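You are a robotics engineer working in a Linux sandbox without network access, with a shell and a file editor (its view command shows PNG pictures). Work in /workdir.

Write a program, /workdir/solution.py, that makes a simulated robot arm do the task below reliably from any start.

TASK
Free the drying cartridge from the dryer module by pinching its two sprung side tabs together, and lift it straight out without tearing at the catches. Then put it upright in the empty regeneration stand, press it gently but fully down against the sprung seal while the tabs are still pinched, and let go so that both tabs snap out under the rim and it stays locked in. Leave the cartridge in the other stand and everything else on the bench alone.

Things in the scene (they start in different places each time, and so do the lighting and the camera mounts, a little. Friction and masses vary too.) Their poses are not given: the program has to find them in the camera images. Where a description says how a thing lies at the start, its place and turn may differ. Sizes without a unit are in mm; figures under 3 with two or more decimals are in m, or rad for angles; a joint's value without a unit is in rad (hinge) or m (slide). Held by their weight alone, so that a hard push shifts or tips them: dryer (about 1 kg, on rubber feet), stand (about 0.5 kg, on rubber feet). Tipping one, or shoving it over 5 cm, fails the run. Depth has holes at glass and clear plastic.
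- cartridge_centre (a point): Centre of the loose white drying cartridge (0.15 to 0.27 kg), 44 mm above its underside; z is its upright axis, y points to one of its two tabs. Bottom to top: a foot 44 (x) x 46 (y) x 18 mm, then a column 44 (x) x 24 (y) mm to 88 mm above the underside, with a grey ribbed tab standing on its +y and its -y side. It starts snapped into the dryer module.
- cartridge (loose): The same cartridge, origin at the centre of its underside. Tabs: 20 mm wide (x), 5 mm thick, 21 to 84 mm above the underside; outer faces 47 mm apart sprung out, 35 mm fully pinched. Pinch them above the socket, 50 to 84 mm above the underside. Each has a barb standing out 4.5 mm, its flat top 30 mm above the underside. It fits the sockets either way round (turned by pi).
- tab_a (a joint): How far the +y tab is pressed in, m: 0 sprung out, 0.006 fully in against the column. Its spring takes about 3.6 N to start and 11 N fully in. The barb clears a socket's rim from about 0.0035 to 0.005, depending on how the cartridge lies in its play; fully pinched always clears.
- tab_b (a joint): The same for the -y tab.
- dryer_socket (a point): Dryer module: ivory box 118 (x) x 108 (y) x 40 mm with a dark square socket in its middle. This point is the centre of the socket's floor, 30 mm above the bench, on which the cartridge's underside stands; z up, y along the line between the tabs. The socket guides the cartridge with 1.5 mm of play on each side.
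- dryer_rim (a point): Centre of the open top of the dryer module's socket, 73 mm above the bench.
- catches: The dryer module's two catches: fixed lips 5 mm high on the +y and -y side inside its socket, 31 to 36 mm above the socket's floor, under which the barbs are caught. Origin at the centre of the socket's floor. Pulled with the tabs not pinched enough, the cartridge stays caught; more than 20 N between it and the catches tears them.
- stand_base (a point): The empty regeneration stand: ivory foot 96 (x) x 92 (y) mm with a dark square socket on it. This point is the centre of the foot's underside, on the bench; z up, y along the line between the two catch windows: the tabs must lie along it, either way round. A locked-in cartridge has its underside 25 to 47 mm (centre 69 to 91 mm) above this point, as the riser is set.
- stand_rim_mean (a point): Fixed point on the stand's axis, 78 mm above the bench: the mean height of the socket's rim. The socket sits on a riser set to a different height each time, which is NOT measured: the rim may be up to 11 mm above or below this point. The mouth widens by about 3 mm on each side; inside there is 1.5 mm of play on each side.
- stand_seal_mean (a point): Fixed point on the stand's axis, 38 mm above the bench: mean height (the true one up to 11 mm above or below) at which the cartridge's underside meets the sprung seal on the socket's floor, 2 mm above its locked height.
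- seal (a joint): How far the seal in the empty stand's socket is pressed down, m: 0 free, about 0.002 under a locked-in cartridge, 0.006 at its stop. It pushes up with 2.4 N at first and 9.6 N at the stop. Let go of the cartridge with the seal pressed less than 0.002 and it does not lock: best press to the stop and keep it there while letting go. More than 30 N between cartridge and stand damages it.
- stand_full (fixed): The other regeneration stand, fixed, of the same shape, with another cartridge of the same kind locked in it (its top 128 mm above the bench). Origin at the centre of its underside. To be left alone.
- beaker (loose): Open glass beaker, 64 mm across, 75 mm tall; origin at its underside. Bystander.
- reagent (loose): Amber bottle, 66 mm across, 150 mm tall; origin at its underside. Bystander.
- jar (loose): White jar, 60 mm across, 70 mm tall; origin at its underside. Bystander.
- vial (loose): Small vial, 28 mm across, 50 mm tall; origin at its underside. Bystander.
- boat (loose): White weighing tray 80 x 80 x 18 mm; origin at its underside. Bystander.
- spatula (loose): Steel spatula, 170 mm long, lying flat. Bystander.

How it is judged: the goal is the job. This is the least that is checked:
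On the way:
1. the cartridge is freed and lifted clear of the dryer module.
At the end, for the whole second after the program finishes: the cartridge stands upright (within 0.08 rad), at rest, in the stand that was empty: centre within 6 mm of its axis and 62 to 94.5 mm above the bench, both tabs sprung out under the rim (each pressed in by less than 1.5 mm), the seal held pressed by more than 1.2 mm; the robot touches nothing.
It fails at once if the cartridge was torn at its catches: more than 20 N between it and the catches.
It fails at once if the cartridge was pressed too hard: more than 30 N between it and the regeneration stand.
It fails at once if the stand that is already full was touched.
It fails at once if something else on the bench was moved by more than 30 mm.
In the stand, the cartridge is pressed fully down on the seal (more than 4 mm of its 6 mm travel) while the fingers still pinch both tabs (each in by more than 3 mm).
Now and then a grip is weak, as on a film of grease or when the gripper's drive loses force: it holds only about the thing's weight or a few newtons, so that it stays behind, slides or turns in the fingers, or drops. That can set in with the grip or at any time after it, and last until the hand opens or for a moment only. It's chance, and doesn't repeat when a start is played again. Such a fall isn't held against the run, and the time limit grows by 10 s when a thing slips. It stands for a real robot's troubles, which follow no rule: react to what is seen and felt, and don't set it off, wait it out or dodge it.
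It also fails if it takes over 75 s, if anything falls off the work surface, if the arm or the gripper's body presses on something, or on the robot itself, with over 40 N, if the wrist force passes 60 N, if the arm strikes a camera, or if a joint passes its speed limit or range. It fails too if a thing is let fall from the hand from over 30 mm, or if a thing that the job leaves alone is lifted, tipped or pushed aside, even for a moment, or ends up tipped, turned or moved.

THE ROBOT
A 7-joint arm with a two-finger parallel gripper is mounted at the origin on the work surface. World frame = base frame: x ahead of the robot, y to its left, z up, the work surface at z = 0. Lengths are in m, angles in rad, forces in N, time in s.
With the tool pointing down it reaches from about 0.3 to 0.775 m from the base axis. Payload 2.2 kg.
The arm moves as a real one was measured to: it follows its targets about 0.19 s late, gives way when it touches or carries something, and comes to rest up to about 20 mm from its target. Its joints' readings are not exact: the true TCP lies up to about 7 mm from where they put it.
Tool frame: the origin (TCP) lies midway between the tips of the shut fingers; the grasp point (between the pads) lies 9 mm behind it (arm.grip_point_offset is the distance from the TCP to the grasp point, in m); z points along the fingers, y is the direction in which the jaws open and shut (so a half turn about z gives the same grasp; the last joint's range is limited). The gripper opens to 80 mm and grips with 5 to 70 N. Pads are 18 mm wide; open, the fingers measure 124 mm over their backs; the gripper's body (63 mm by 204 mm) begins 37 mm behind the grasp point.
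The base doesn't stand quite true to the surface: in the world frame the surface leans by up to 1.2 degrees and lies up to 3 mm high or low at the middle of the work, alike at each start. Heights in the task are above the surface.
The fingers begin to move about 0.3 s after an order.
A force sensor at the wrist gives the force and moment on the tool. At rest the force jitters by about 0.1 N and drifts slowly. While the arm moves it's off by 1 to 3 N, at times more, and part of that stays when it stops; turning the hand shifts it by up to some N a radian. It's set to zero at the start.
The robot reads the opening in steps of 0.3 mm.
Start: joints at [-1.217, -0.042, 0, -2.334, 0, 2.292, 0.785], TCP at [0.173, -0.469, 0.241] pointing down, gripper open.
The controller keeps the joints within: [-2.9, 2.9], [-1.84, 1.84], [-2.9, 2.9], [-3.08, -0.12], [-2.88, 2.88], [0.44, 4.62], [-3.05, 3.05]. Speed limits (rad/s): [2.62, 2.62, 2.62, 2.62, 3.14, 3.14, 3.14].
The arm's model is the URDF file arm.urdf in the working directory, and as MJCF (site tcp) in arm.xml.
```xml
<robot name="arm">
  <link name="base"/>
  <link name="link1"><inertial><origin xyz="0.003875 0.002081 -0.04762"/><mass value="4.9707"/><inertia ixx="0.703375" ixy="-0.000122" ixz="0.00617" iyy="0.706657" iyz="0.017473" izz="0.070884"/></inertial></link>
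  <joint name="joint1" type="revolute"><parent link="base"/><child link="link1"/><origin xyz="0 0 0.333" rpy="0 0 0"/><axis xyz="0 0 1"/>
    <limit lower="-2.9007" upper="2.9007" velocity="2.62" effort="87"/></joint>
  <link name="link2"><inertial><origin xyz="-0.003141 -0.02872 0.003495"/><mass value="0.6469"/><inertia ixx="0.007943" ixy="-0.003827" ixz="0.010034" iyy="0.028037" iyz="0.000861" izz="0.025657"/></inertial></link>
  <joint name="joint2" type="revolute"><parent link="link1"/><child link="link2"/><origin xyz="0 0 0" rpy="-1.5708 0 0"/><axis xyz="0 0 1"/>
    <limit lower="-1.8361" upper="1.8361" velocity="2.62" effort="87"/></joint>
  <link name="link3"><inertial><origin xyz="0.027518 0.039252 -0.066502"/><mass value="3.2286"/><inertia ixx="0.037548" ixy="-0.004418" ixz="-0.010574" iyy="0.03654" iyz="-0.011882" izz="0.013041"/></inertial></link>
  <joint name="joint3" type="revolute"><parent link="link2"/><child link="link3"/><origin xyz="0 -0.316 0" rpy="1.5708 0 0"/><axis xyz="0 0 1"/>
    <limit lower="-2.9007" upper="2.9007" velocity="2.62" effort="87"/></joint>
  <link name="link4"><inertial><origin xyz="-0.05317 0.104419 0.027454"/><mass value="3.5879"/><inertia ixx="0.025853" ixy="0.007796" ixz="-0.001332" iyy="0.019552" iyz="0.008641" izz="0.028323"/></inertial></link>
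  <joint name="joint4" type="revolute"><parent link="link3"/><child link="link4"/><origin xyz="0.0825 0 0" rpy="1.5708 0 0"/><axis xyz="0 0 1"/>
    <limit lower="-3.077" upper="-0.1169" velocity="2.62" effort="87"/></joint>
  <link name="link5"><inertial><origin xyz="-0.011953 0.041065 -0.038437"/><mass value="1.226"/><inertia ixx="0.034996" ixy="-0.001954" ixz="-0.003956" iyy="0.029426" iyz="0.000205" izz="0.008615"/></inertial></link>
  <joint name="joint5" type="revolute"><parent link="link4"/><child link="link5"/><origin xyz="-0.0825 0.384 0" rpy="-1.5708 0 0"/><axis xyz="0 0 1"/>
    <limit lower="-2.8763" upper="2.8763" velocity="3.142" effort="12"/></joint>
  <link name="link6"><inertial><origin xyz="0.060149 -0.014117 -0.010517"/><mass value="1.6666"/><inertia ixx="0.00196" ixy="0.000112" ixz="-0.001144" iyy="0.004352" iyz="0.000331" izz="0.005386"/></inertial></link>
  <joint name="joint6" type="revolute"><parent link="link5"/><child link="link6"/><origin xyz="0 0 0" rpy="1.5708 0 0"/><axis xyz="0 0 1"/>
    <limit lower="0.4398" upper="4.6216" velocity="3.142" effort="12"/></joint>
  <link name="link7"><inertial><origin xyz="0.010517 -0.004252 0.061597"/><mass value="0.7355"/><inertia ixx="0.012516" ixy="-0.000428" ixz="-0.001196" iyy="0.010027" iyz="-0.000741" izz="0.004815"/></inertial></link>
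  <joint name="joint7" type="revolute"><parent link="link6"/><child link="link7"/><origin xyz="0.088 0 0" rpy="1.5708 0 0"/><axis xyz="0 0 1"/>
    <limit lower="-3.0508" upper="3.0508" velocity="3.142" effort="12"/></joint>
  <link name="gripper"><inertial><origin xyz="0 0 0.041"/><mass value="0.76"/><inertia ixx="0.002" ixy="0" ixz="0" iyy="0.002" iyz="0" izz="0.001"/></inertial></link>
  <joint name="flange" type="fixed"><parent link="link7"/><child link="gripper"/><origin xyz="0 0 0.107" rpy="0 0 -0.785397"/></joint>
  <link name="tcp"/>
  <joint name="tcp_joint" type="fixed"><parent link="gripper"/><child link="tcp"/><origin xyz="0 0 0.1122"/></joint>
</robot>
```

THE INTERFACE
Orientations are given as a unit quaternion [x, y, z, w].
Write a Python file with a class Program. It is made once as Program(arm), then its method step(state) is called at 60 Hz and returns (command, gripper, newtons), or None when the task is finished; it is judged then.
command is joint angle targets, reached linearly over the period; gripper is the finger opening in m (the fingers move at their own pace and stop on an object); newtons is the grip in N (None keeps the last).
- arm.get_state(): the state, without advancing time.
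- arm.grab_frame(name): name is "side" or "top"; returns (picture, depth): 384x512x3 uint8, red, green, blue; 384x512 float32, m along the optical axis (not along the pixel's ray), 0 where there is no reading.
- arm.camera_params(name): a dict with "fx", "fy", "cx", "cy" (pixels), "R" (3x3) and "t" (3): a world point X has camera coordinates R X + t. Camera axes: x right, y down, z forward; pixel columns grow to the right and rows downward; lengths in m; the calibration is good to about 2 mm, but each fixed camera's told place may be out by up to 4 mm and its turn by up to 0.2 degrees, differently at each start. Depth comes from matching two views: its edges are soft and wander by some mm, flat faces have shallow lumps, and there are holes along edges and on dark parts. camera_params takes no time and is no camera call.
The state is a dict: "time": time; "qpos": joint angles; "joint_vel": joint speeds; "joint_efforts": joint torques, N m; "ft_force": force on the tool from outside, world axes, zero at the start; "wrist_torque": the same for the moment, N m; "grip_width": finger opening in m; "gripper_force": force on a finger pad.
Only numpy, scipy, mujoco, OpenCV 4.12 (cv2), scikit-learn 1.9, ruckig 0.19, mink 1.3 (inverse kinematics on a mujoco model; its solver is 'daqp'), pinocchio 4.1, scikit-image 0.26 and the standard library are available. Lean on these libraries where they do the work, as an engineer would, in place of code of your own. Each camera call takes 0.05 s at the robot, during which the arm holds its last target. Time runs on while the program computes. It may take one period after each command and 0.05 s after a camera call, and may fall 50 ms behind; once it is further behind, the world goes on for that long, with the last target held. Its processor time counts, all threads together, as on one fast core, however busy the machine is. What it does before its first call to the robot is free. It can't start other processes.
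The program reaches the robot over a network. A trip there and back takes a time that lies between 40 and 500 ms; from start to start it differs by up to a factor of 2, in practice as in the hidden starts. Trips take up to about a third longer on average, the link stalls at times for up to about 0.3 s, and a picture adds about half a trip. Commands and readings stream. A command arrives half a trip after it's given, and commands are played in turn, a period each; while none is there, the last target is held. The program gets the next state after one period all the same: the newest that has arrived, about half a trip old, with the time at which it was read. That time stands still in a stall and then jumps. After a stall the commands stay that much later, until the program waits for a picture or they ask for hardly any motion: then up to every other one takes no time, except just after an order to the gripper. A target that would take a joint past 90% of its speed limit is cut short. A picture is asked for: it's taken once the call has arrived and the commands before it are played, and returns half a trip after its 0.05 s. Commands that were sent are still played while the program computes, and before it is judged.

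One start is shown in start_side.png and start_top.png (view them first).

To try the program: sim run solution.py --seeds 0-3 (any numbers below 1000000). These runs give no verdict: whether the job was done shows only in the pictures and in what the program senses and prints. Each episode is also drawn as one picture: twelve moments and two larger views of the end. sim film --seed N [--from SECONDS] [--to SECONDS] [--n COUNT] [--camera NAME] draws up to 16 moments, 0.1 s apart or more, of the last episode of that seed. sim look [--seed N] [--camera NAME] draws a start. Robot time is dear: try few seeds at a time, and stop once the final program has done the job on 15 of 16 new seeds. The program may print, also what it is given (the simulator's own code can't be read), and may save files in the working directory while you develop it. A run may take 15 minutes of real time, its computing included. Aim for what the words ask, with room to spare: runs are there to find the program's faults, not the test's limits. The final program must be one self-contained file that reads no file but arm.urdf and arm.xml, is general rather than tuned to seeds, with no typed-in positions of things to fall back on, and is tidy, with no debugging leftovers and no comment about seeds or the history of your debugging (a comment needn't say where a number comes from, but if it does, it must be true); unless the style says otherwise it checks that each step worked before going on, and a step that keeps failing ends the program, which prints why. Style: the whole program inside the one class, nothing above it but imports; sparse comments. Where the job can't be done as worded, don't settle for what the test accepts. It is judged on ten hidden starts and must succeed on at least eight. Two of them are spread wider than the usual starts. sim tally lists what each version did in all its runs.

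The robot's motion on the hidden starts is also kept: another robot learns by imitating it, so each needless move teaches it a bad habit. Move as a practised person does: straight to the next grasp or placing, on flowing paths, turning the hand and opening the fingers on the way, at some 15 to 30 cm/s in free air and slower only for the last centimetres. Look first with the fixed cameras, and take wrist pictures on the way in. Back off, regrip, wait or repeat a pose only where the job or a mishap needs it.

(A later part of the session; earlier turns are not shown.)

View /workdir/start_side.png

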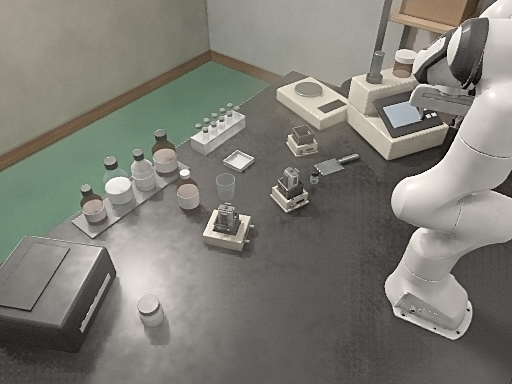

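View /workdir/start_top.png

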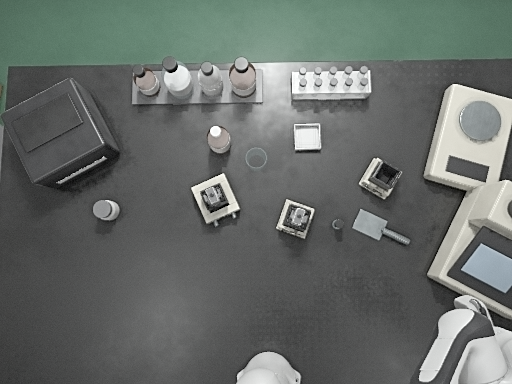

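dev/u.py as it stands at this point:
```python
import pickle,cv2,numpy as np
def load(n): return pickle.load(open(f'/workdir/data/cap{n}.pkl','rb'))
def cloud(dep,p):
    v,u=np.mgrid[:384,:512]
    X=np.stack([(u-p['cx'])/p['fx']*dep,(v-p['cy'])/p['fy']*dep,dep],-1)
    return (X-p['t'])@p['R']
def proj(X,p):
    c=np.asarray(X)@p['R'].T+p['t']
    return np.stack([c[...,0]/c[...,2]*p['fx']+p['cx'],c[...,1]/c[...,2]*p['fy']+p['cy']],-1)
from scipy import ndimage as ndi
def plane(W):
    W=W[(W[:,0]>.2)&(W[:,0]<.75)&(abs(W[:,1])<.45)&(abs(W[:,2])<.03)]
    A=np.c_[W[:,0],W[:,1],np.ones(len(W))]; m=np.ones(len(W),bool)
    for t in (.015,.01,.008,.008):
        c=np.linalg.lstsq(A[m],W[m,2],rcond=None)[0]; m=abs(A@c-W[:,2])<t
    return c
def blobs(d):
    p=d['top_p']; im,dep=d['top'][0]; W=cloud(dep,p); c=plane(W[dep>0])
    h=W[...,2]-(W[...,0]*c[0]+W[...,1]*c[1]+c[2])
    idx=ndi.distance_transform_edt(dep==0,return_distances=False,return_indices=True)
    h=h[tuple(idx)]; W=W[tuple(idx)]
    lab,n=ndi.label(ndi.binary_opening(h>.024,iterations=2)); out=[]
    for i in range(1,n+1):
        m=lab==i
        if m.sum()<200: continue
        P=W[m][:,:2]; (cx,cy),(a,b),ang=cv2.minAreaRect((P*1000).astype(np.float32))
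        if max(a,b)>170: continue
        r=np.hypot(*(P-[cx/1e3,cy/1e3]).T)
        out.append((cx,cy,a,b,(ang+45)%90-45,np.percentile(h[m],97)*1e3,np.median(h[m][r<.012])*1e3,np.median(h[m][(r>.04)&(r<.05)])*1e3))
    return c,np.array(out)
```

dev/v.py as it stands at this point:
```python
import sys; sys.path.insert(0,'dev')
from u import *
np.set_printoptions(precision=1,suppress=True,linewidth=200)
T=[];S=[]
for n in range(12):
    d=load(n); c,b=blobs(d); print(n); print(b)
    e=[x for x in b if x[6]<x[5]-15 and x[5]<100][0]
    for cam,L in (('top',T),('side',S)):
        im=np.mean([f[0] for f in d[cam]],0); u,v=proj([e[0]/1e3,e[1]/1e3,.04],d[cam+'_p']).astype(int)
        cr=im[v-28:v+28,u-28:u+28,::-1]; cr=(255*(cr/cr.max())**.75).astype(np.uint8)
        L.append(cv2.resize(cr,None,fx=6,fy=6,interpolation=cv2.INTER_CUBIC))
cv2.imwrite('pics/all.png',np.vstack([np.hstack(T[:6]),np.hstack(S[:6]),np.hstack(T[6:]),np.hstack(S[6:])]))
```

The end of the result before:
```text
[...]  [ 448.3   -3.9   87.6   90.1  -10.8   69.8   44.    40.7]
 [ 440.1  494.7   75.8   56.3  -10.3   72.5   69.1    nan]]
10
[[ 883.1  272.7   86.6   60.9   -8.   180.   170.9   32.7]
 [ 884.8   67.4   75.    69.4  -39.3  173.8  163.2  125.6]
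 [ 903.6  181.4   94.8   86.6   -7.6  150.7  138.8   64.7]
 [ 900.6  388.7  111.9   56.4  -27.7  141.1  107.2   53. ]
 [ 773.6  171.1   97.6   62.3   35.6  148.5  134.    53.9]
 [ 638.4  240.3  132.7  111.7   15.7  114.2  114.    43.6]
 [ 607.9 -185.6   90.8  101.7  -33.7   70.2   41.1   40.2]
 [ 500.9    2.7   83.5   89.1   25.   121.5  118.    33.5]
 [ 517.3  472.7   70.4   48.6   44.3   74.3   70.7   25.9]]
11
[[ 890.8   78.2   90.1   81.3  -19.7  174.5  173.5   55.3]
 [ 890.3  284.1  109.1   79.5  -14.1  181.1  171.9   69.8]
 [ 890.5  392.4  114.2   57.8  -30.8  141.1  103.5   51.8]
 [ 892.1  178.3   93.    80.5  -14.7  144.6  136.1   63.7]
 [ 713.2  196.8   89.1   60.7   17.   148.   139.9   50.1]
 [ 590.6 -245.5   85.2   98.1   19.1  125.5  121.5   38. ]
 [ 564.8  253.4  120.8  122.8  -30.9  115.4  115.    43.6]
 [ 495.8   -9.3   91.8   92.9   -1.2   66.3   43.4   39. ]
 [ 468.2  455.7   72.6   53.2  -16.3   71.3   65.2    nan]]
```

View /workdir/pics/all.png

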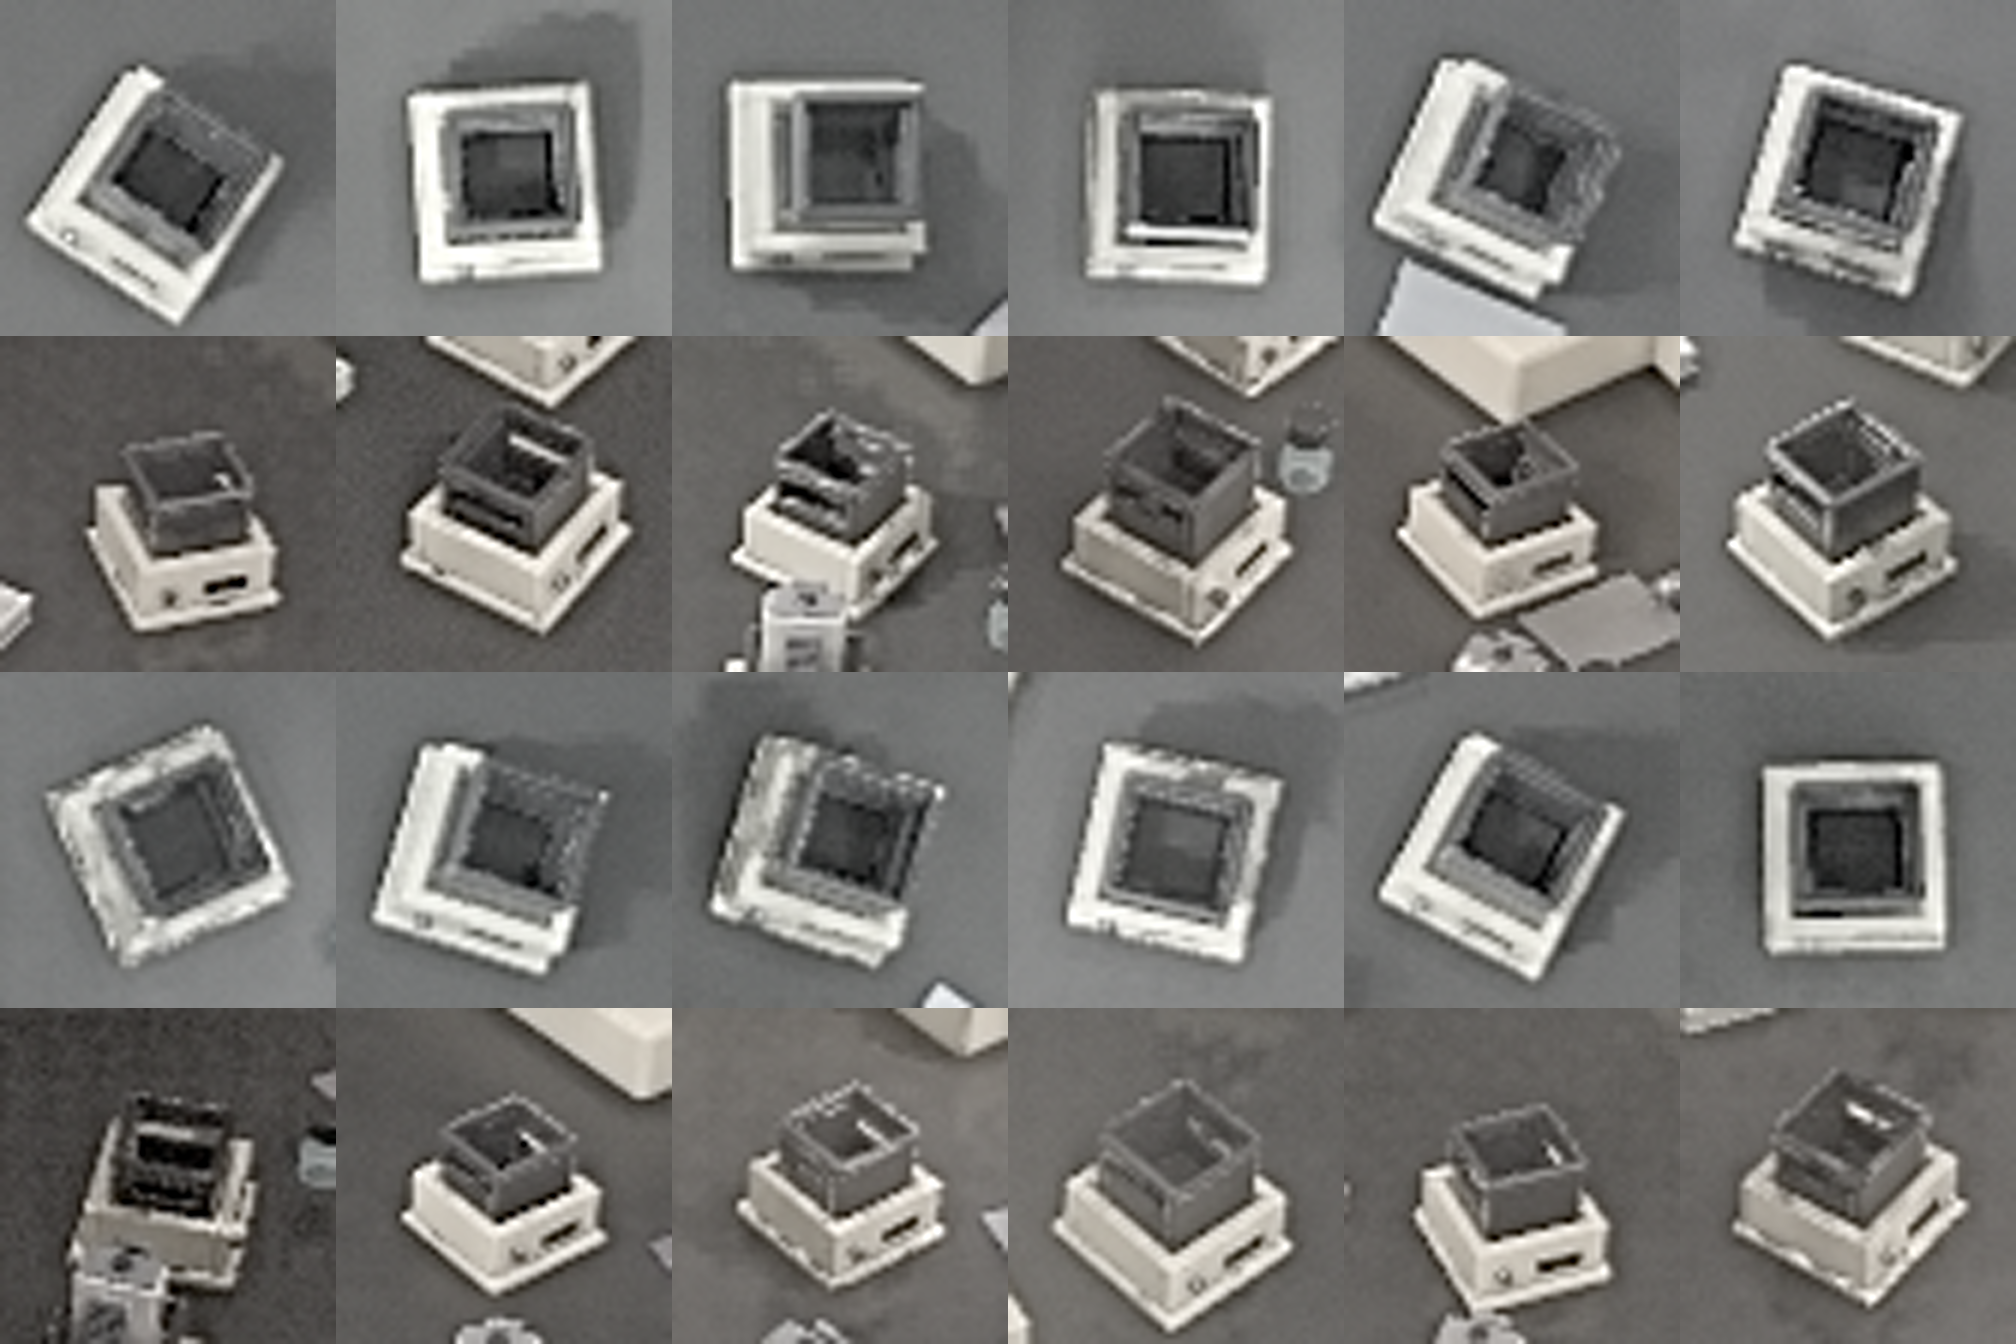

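```bash
cd /workdir; cat > dev/sysid.py <<'E'
import numpy as np, pickle, mujoco
from scipy.spatial.transform import Rotation as Rot
class Program:
    def __init__(s, arm):
        s.arm=arm; s.m=mujoco.MjModel.from_xml_path('arm.xml'); s.d=mujoco.MjData(s.m); s.g=s.run(); s.log=[]; s.pics=[]; s.w=.08; s.n=40
    def fk(s,q):
        s.d.qpos[:]=q; mujoco.mj_kinematics(s.m,s.d); mujoco.mj_comPos(s.m,s.d)
        J=np.zeros((6,7)); mujoco.mj_jacSite(s.m,s.d,J[:3],J[3:],0)
        return s.d.site_xpos[0].copy(), s.d.site_xmat[0].reshape(3,3).copy(), J
    def ik(s,p,yaw):
        R=Rot.from_euler('xz',[np.pi,yaw]).as_matrix(); q=s.q.copy()
        for i in range(3):
            p0,R0,J=s.fk(q); e=np.r_[p-p0,Rot.from_matrix(R@R0.T).as_rotvec(),-q[2]]
            q+=np.linalg.solve(np.vstack([J,np.eye(7)[2]]),e)
        s.q=q; return q
    def move(s,p,yaw,T,lin=False):
        p0,y0=s.p,s.yaw; p=np.array(p); n=int(T*60)
        for i in range(1,n+1):
            u=i/n; u=u if lin else u**3*(10-15*u+6*u*u)
            s.p=p0+(p-p0)*u; s.yaw=y0+(yaw-y0)*u
            yield s.ik(s.p,s.yaw)
    def hold(s,T): yield from s.move(s.p,s.yaw,T)
    def pic(s): s.pics.append((len(s.log),{c:s.arm.grab_frame(c) for c in ('top','side')}))
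    def run(s):
        s.q=s.st['qpos'].copy(); s.p,R,_=s.fk(s.q); s.yaw=np.arctan2(R[1,0],R[0,0]); print(s.p,R,s.yaw)
        s.pic()
        yield from s.move([.45,.1,.27],-.3,2.8)
        yield from s.move([.49,.26,.19],-.6,1.2)
        yield from s.hold(1); s.pic()
        for ax in range(3):
            c=s.p.copy(); e=np.eye(3)[ax]*.02
            yield from s.move(c+e,s.yaw,1,True)
            yield from s.hold(.4)
            yield from s.move(c,s.yaw,1,True)
            yield from s.hold(.4)
        s.w=.035
        yield from s.move([.6,-.22,.2],.4,2.5)
        yield from s.hold(1); s.pic(); s.w=.06
        yield from s.move(s.p,.5,1,True)
        yield from s.move(s.p-[0,0,.05],.5,1)
        yield from s.hold(1)
    def step(s, st):
        s.st=st; q=next(s.g,None)
        if q is None:
            pickle.dump((s.log,s.pics,{c:s.arm.camera_params(c) for c in ('top','side')}),open('data/sysid.pkl','wb')); return None
        s.log.append(dict(st,cmd=q.copy(),w=s.w)); return q,s.w,s.n
E
sim run dev/sysid.py --seeds 0
cat >> dev/u.py <<'E'
def plot(panels,fn,W=1500,H=190):
    ims=[];cols=[(0,0,220),(0,150,0),(220,0,0),(0,150,200),(180,0,180),(160,160,0),(0,0,0),(120,120,120)]
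    for name,t,Y in panels:
        Y=np.asarray(Y,float).reshape(len(t),-1); im=np.full((H,W,3),255,np.uint8); lo,hi=np.nanmin(Y),np.nanmax(Y); hi=max(hi,lo+1e-6)
        fx=lambda x:60+(x-t[0])/(t[-1]-t[0])*(W-70); fy=lambda y:H-15-(y-lo)/(hi-lo)*(H-25)
        for x in np.arange(np.ceil(t[0]),t[-1],1 if t[-1]-t[0]>5 else .5):
            cv2.line(im,(int(fx(x)),0),(int(fx(x)),H),(225,)*3); cv2.putText(im,f'{x:g}',(int(fx(x)),H-2),0,.4,0)
        st=10**np.floor(np.log10((hi-lo)/2)); st*=1 if (hi-lo)/st<8 else 2 if (hi-lo)/st<14 else 5
        for y in np.arange(np.ceil(lo/st)*st,hi,st):
            cv2.line(im,(60,int(fy(y))),(W,int(fy(y))),(225,)*3); cv2.putText(im,f'{y:.4g}' if abs(y)>1e-9 else '0',(2,int(fy(y))+4),0,.4,0)
        for k in range(Y.shape[1]): cv2.polylines(im,[np.c_[fx(t),fy(Y[:,k])].astype(np.int32)],False,cols[k%8],1,cv2.LINE_AA)
        cv2.putText(im,name,(70,14),0,.5,0); im[-1]=0; ims.append(im)
    cv2.imwrite(fn,np.vstack(ims))
import mujoco
from scipy.spatial.transform import Rotation as Rot
M=mujoco.MjModel.from_xml_path('/workdir/arm.xml'); D=mujoco.MjData(M)
def fk(q):
    D.qpos[:]=q; D.qvel[:]=0; mujoco.mj_forward(M,D); J=np.zeros((6,7)); mujoco.mj_jacSite(M,D,J[:3],J[3:],0)
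    return D.site_xpos[0].copy(), D.site_xmat[0].reshape(3,3).copy(), J, D.qfrc_bias.copy()
E
cat > dev/v.py <<'E'
import sys; sys.path.insert(0,'dev')
from u import *
log,pics,cp=pickle.load(open('data/sysid.pkl','rb'))
g=lambda k:np.array([l[k] for l in log])
t=np.arange(len(log))/60; q=g('qpos'); c=g('cmd')
P=np.array([fk(x)[0] for x in q]); C=np.array([fk(x)[0] for x in c]); G=np.array([fk(x)[3] for x in q])
plot([('time-t',t,g('time')-t),('pos err mm',t,np.clip((P-C)*1e3,-25,25)),('q err mrad',t,np.clip((q-c)*1e3,-40,40)),('tau-g',t,g('joint_efforts')-G),('F',t,g('ft_force')),('T',t,g('wrist_torque')),('w',t,np.c_[g('w'),g('grip_width')])],'pics/p.png',H=220)
cv2.imwrite('pics/all.png',cv2.resize(np.vstack([np.hstack([p[1][k][0][...,::-1] for p in pics[1:]]) for k in ('top','side')]),None,fx=1.8,fy=1.8,interpolation=cv2.INTER_CUBIC))
E
python dev/v.py
```

View /workdir/pics/p.png

View /workdir/pics/all.png

```text
seed 0: ran (21.97 s)
  peaks (forces smoothed over 0.04 s; joint_speed as a share of its limit): {'wrist_N': 1.09, 'joint_speed': 0.45}
  printed:
    [ 0.17312313 -0.4687291   0.23823949] [[ 3.46458263e-01 -9.38063181e-01 -2.03472198e-03]
     [-9.38047150e-01 -3.46464238e-01  5.48413805e-03]
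     [-5.84942638e-03  8.64021297e-06 -9.99982892e-01]] -1.216997125563445
seed 0 drawn, picture: /workdir/pics/film_13_0.png
1 run
```

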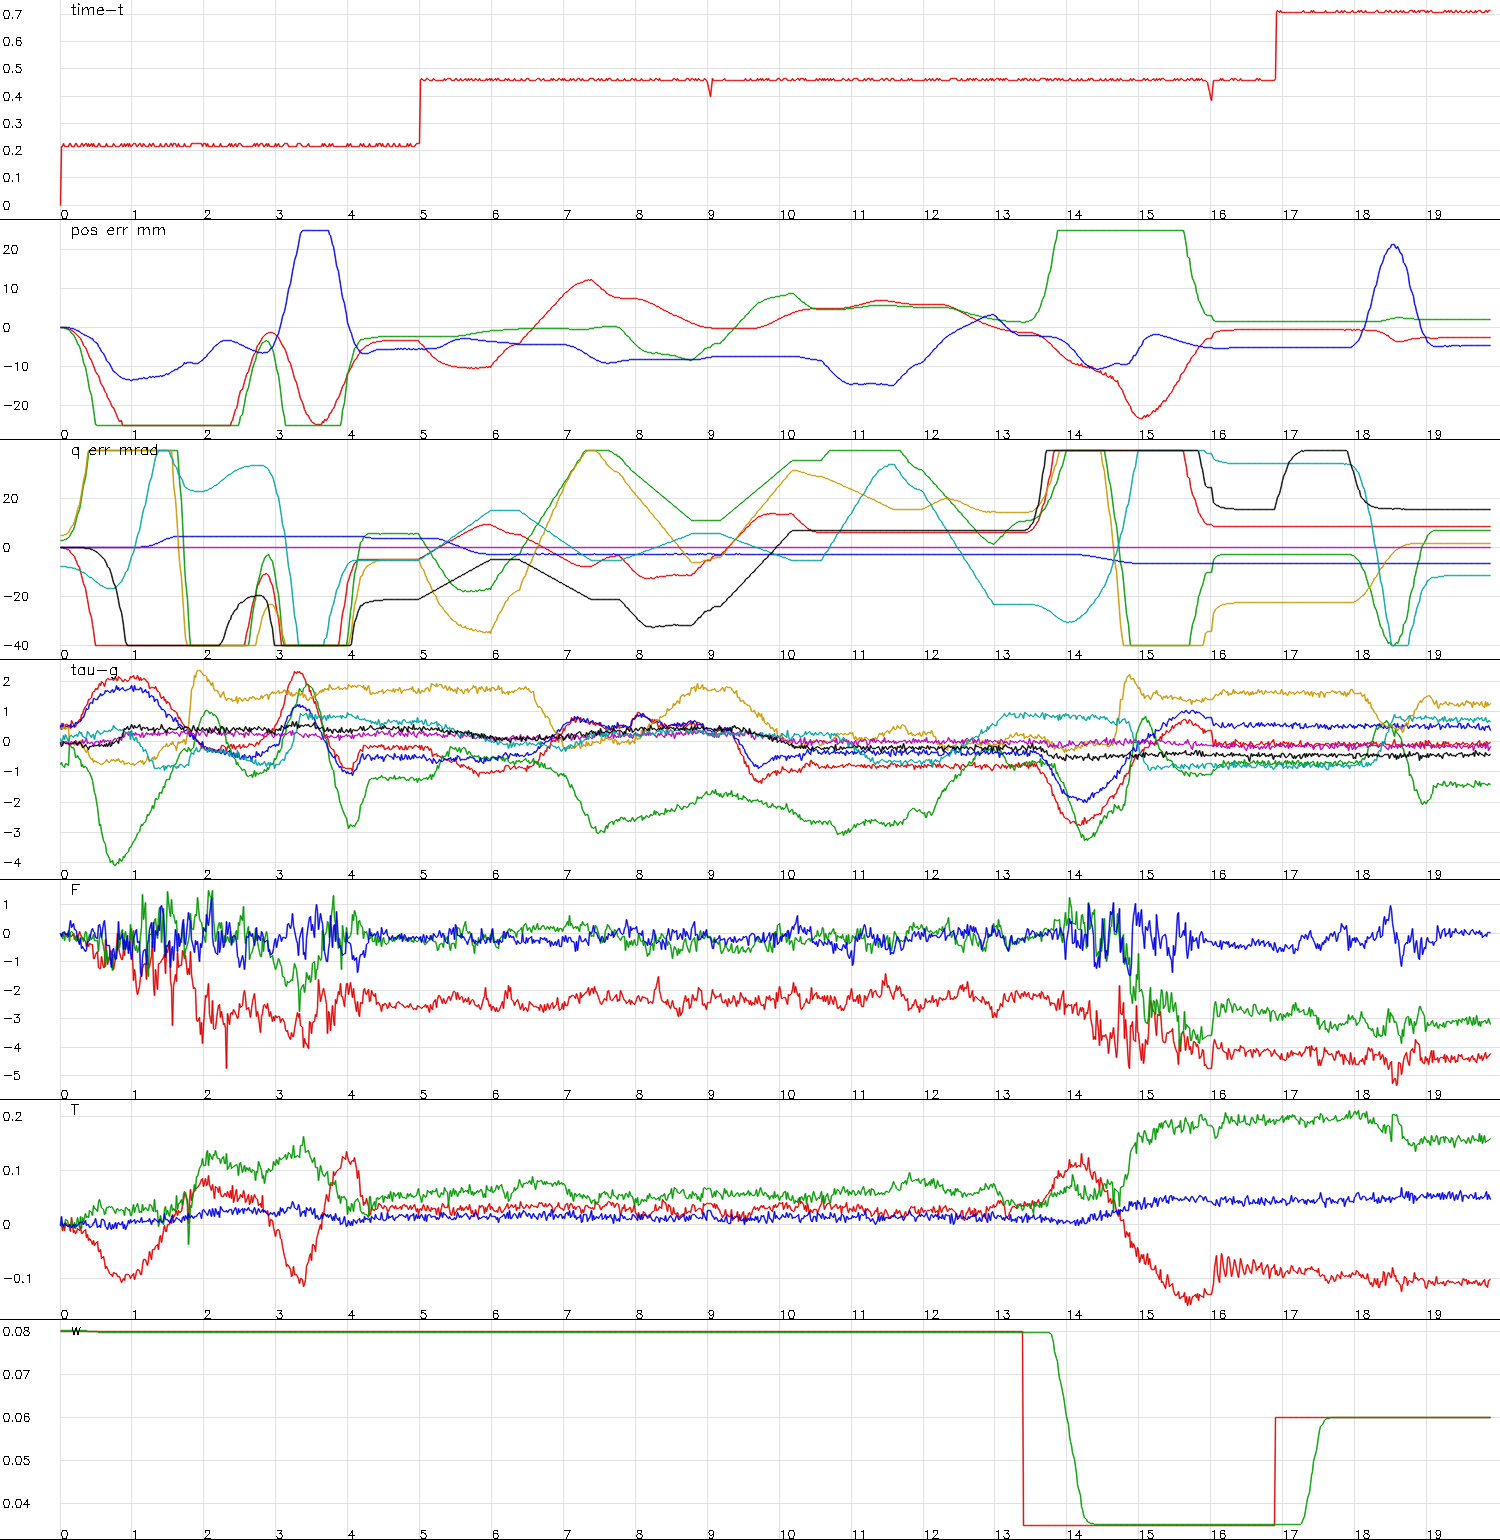

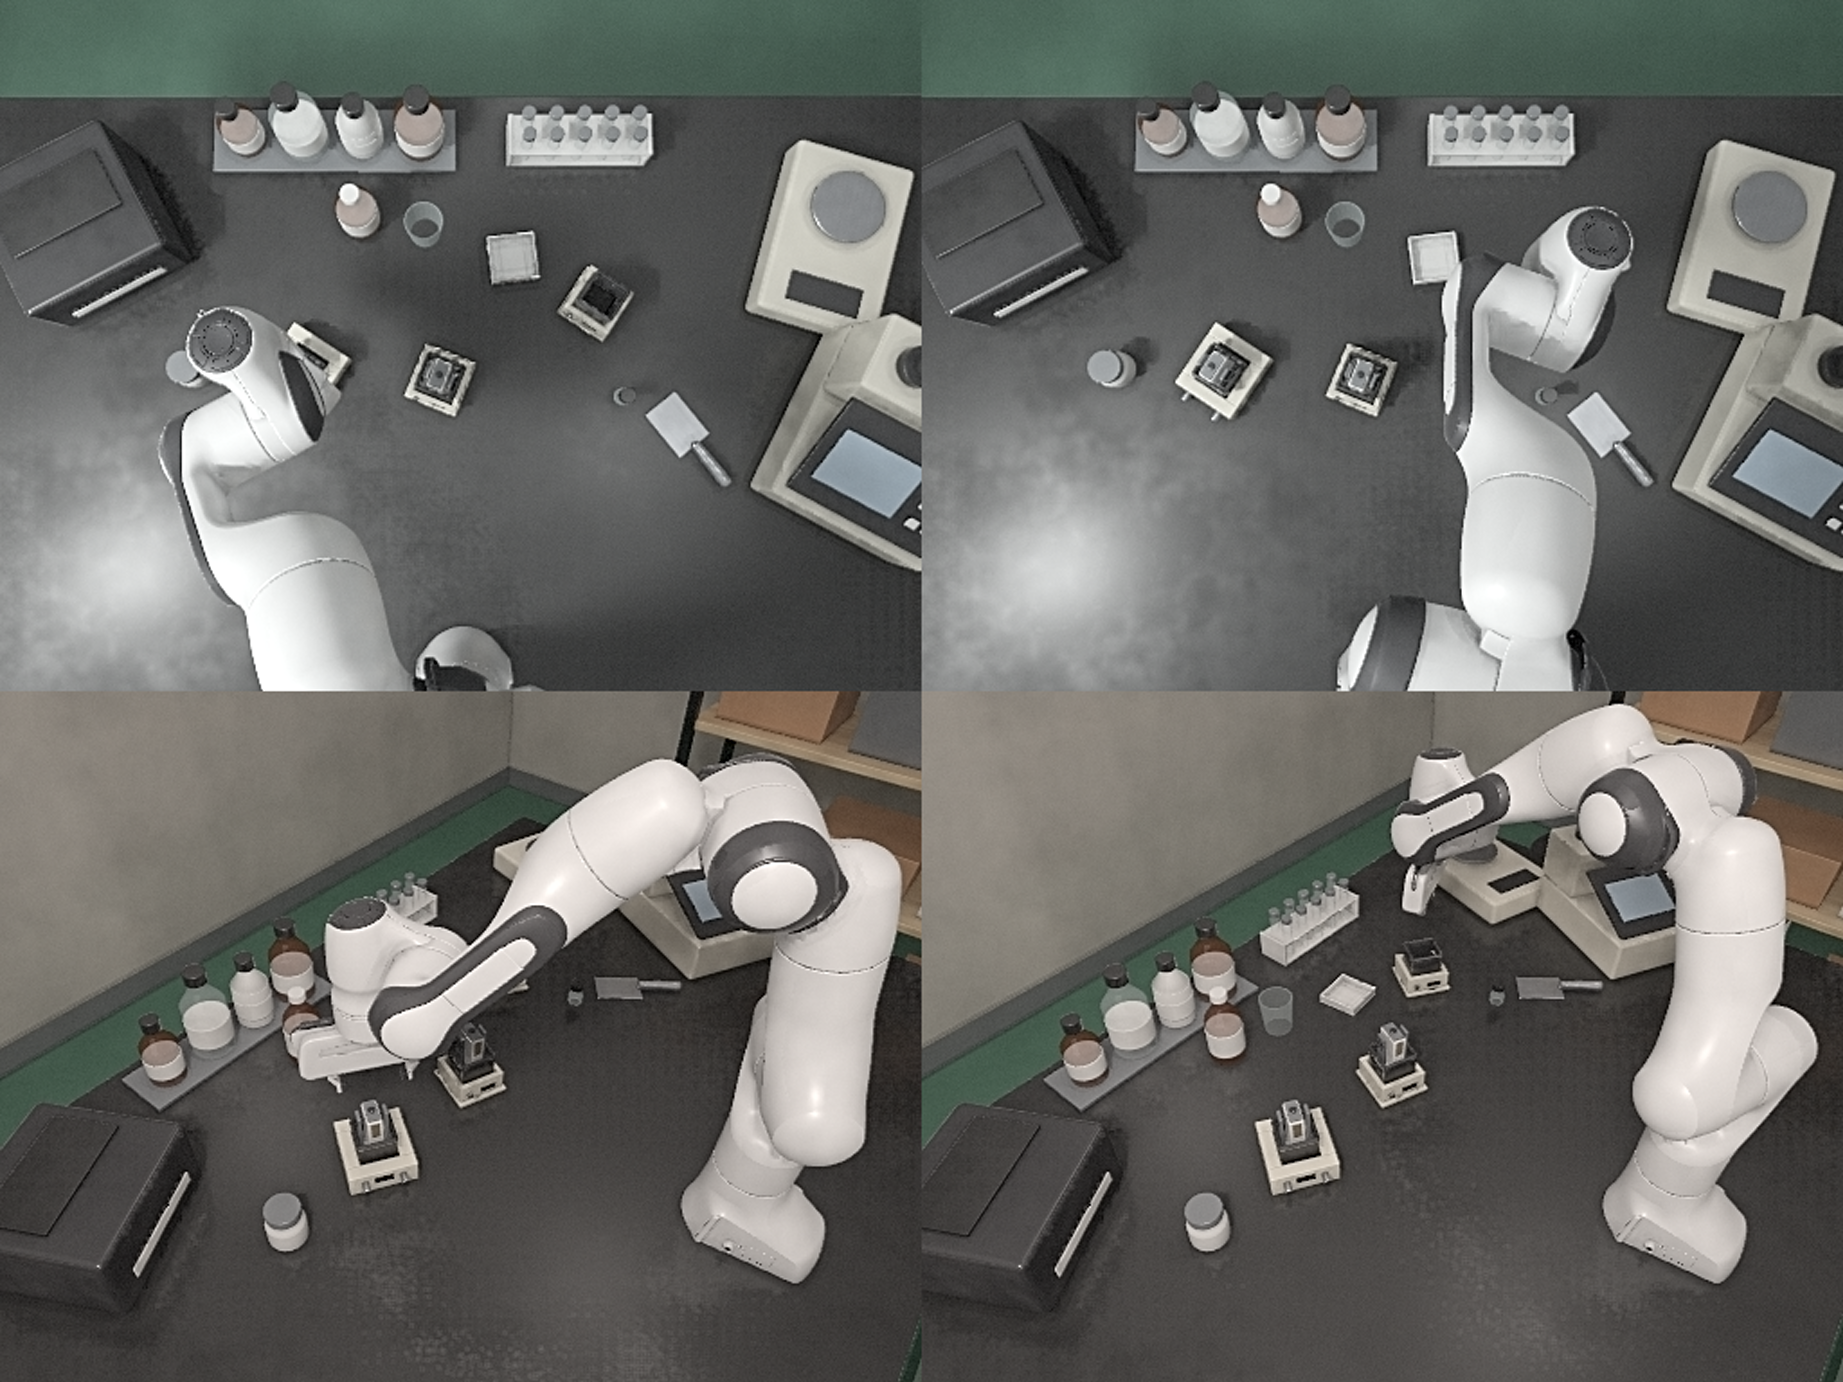

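```bash
cd /workdir; cat > dev/id.py <<'E'
import sys; sys.path.insert(0,'dev')
from u import *
np.set_printoptions(precision=2,suppress=True,linewidth=200)
log,pics,cp=pickle.load(open('data/sysid.pkl','rb'))
g=lambda k:np.array([l[k] for l in log])
t=np.arange(len(log))/60; q=g('qpos'); c=g('cmd'); v=g('joint_vel'); tau=g('joint_efforts')
F=[fk(x) for x in q]; G=np.array([f[3] for f in F]); J=np.array([f[2] for f in F])
print('q noise',q[280:299].std(0)*1e3,'v noise',v[280:299].std(0)*1e3)
for lag in range(2,10):
    A=[];b=[]
    for i in range(20,len(t)):
        if any(0<=i-p[0]<14 for p in pics): continue
        e=c[i-lag]-q[i]; Jp,Jr=J[i][:3],J[i][3:]
        A.append(np.c_[np.diag(e),Jp.T@Jp@e,Jr.T@Jr@e,-np.diag(v[i]),-Jp.T@Jp@v[i],-Jr.T@Jr@v[i],np.eye(7)]); b.append(tau[i]-G[i])
    A=np.vstack(A); b=np.concatenate(b); x=np.linalg.lstsq(A,b,rcond=None)[0]; r=(b-A@x).reshape(-1,7)
    print(lag,r.std(0),x[:9],x[9:18],x[18:])
from scipy.signal import savgol_filter as sg
acc=sg(v,15,2,deriv=1,delta=1/60,axis=0); vs=sg(v,15,2,axis=0); fr=[]
for i in range(len(t)):
    D.qpos[:]=q[i]; D.qvel[:]=vs[i]; D.qacc[:]=acc[i]; mujoco.mj_inverse(M,D); fr.append(tau[i]-D.qfrc_inverse)
fr=np.array(fr)
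plot([(f'j{j+1} friction, vel*10',t,np.c_[fr[:,j],np.clip(vs[:,j]*20,-2,2)]) for j in range(7)],'pics/p.png',H=220)
E
python dev/id.py
```

View /workdir/pics/p.png

```text
q noise [0.   0.01 0.   0.   0.01 0.01 0.01] v noise [1.41 1.27 1.89 1.66 1.43 1.38 1.19]
2 [0.34 0.33 0.25 0.42 0.16 0.22 0.18] [   16.75    27.92    70.64    14.73 -3136.57    25.7      8.34   189.24     6.56] [ 3.43  5.99 -6.86  3.49  1.48  4.45  1.47 31.71  1.42] [-0.12 -0.39 -0.08  0.44  0.06  0.09 -0.03]
3 [0.32 0.29 0.23 0.38 0.15 0.21 0.16] [   19.83    30.      70.45    16.56 -2946.92    26.36     9.35   212.76     7.43] [ 3.76  6.35 -7.47  4.04  1.21  4.6   1.57 33.19  1.48] [-0.11 -0.28 -0.07  0.4   0.06  0.08 -0.04]
4 [0.3  0.25 0.22 0.33 0.15 0.2  0.14] [   23.63    32.25    70.43    18.41 -2727.78    26.9     10.27   238.02     8.4 ] [ 4.12  6.71 -8.46  4.56  0.88  4.7   1.62 34.2   1.53] [-0.1  -0.16 -0.07  0.36  0.06  0.07 -0.04]
5 [0.28 0.2  0.21 0.29 0.15 0.2  0.12] [   28.17    34.67    70.59    20.19 -2477.07    27.29    11.     263.98     9.47] [ 4.48  7.05 -9.86  5.01  0.47  4.71  1.61 34.49  1.56] [-0.08 -0.04 -0.06  0.31  0.05  0.06 -0.05]
6 [0.27 0.16 0.21 0.24 0.14 0.2  0.1 ] [   33.21    37.26    70.88    21.79 -2200.52    27.5     11.42   289.1     10.63] [  4.77   7.37 -11.65   5.34   0.     4.64   1.53  33.8    1.56] [-0.06  0.08 -0.06  0.27  0.05  0.05 -0.05]
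7 [0.28 0.13 0.21 0.21 0.14 0.2  0.09] [   38.2     39.95    71.23    23.1  -1907.97    27.5     11.49   311.51    11.83] [  4.88   7.62 -13.78   5.5   -0.51   4.45   1.38  31.93   1.53] [-0.05  0.2  -0.06  0.23  0.05  0.04 -0.05]
8 [0.31 0.12 0.23 0.2  0.14 0.21 0.09] [   42.34    42.66    71.56    24.02 -1614.63    27.32    11.23   329.33    13.01] [  4.72   7.78 -16.16   5.49  -0.99   4.15   1.19  28.8    1.45] [-0.03  0.3  -0.05  0.2   0.04  0.03 -0.05]
9 [0.35 0.16 0.26 0.21 0.14 0.21 0.09] [   44.85    45.17    71.78    24.5  -1345.12    26.97    10.74   341.27    14.07] [  4.26   7.79 -18.68   5.29  -1.39   3.73   0.97  24.54   1.31] [-0.03  0.37 -0.05  0.18  0.04  0.02 -0.06]
```

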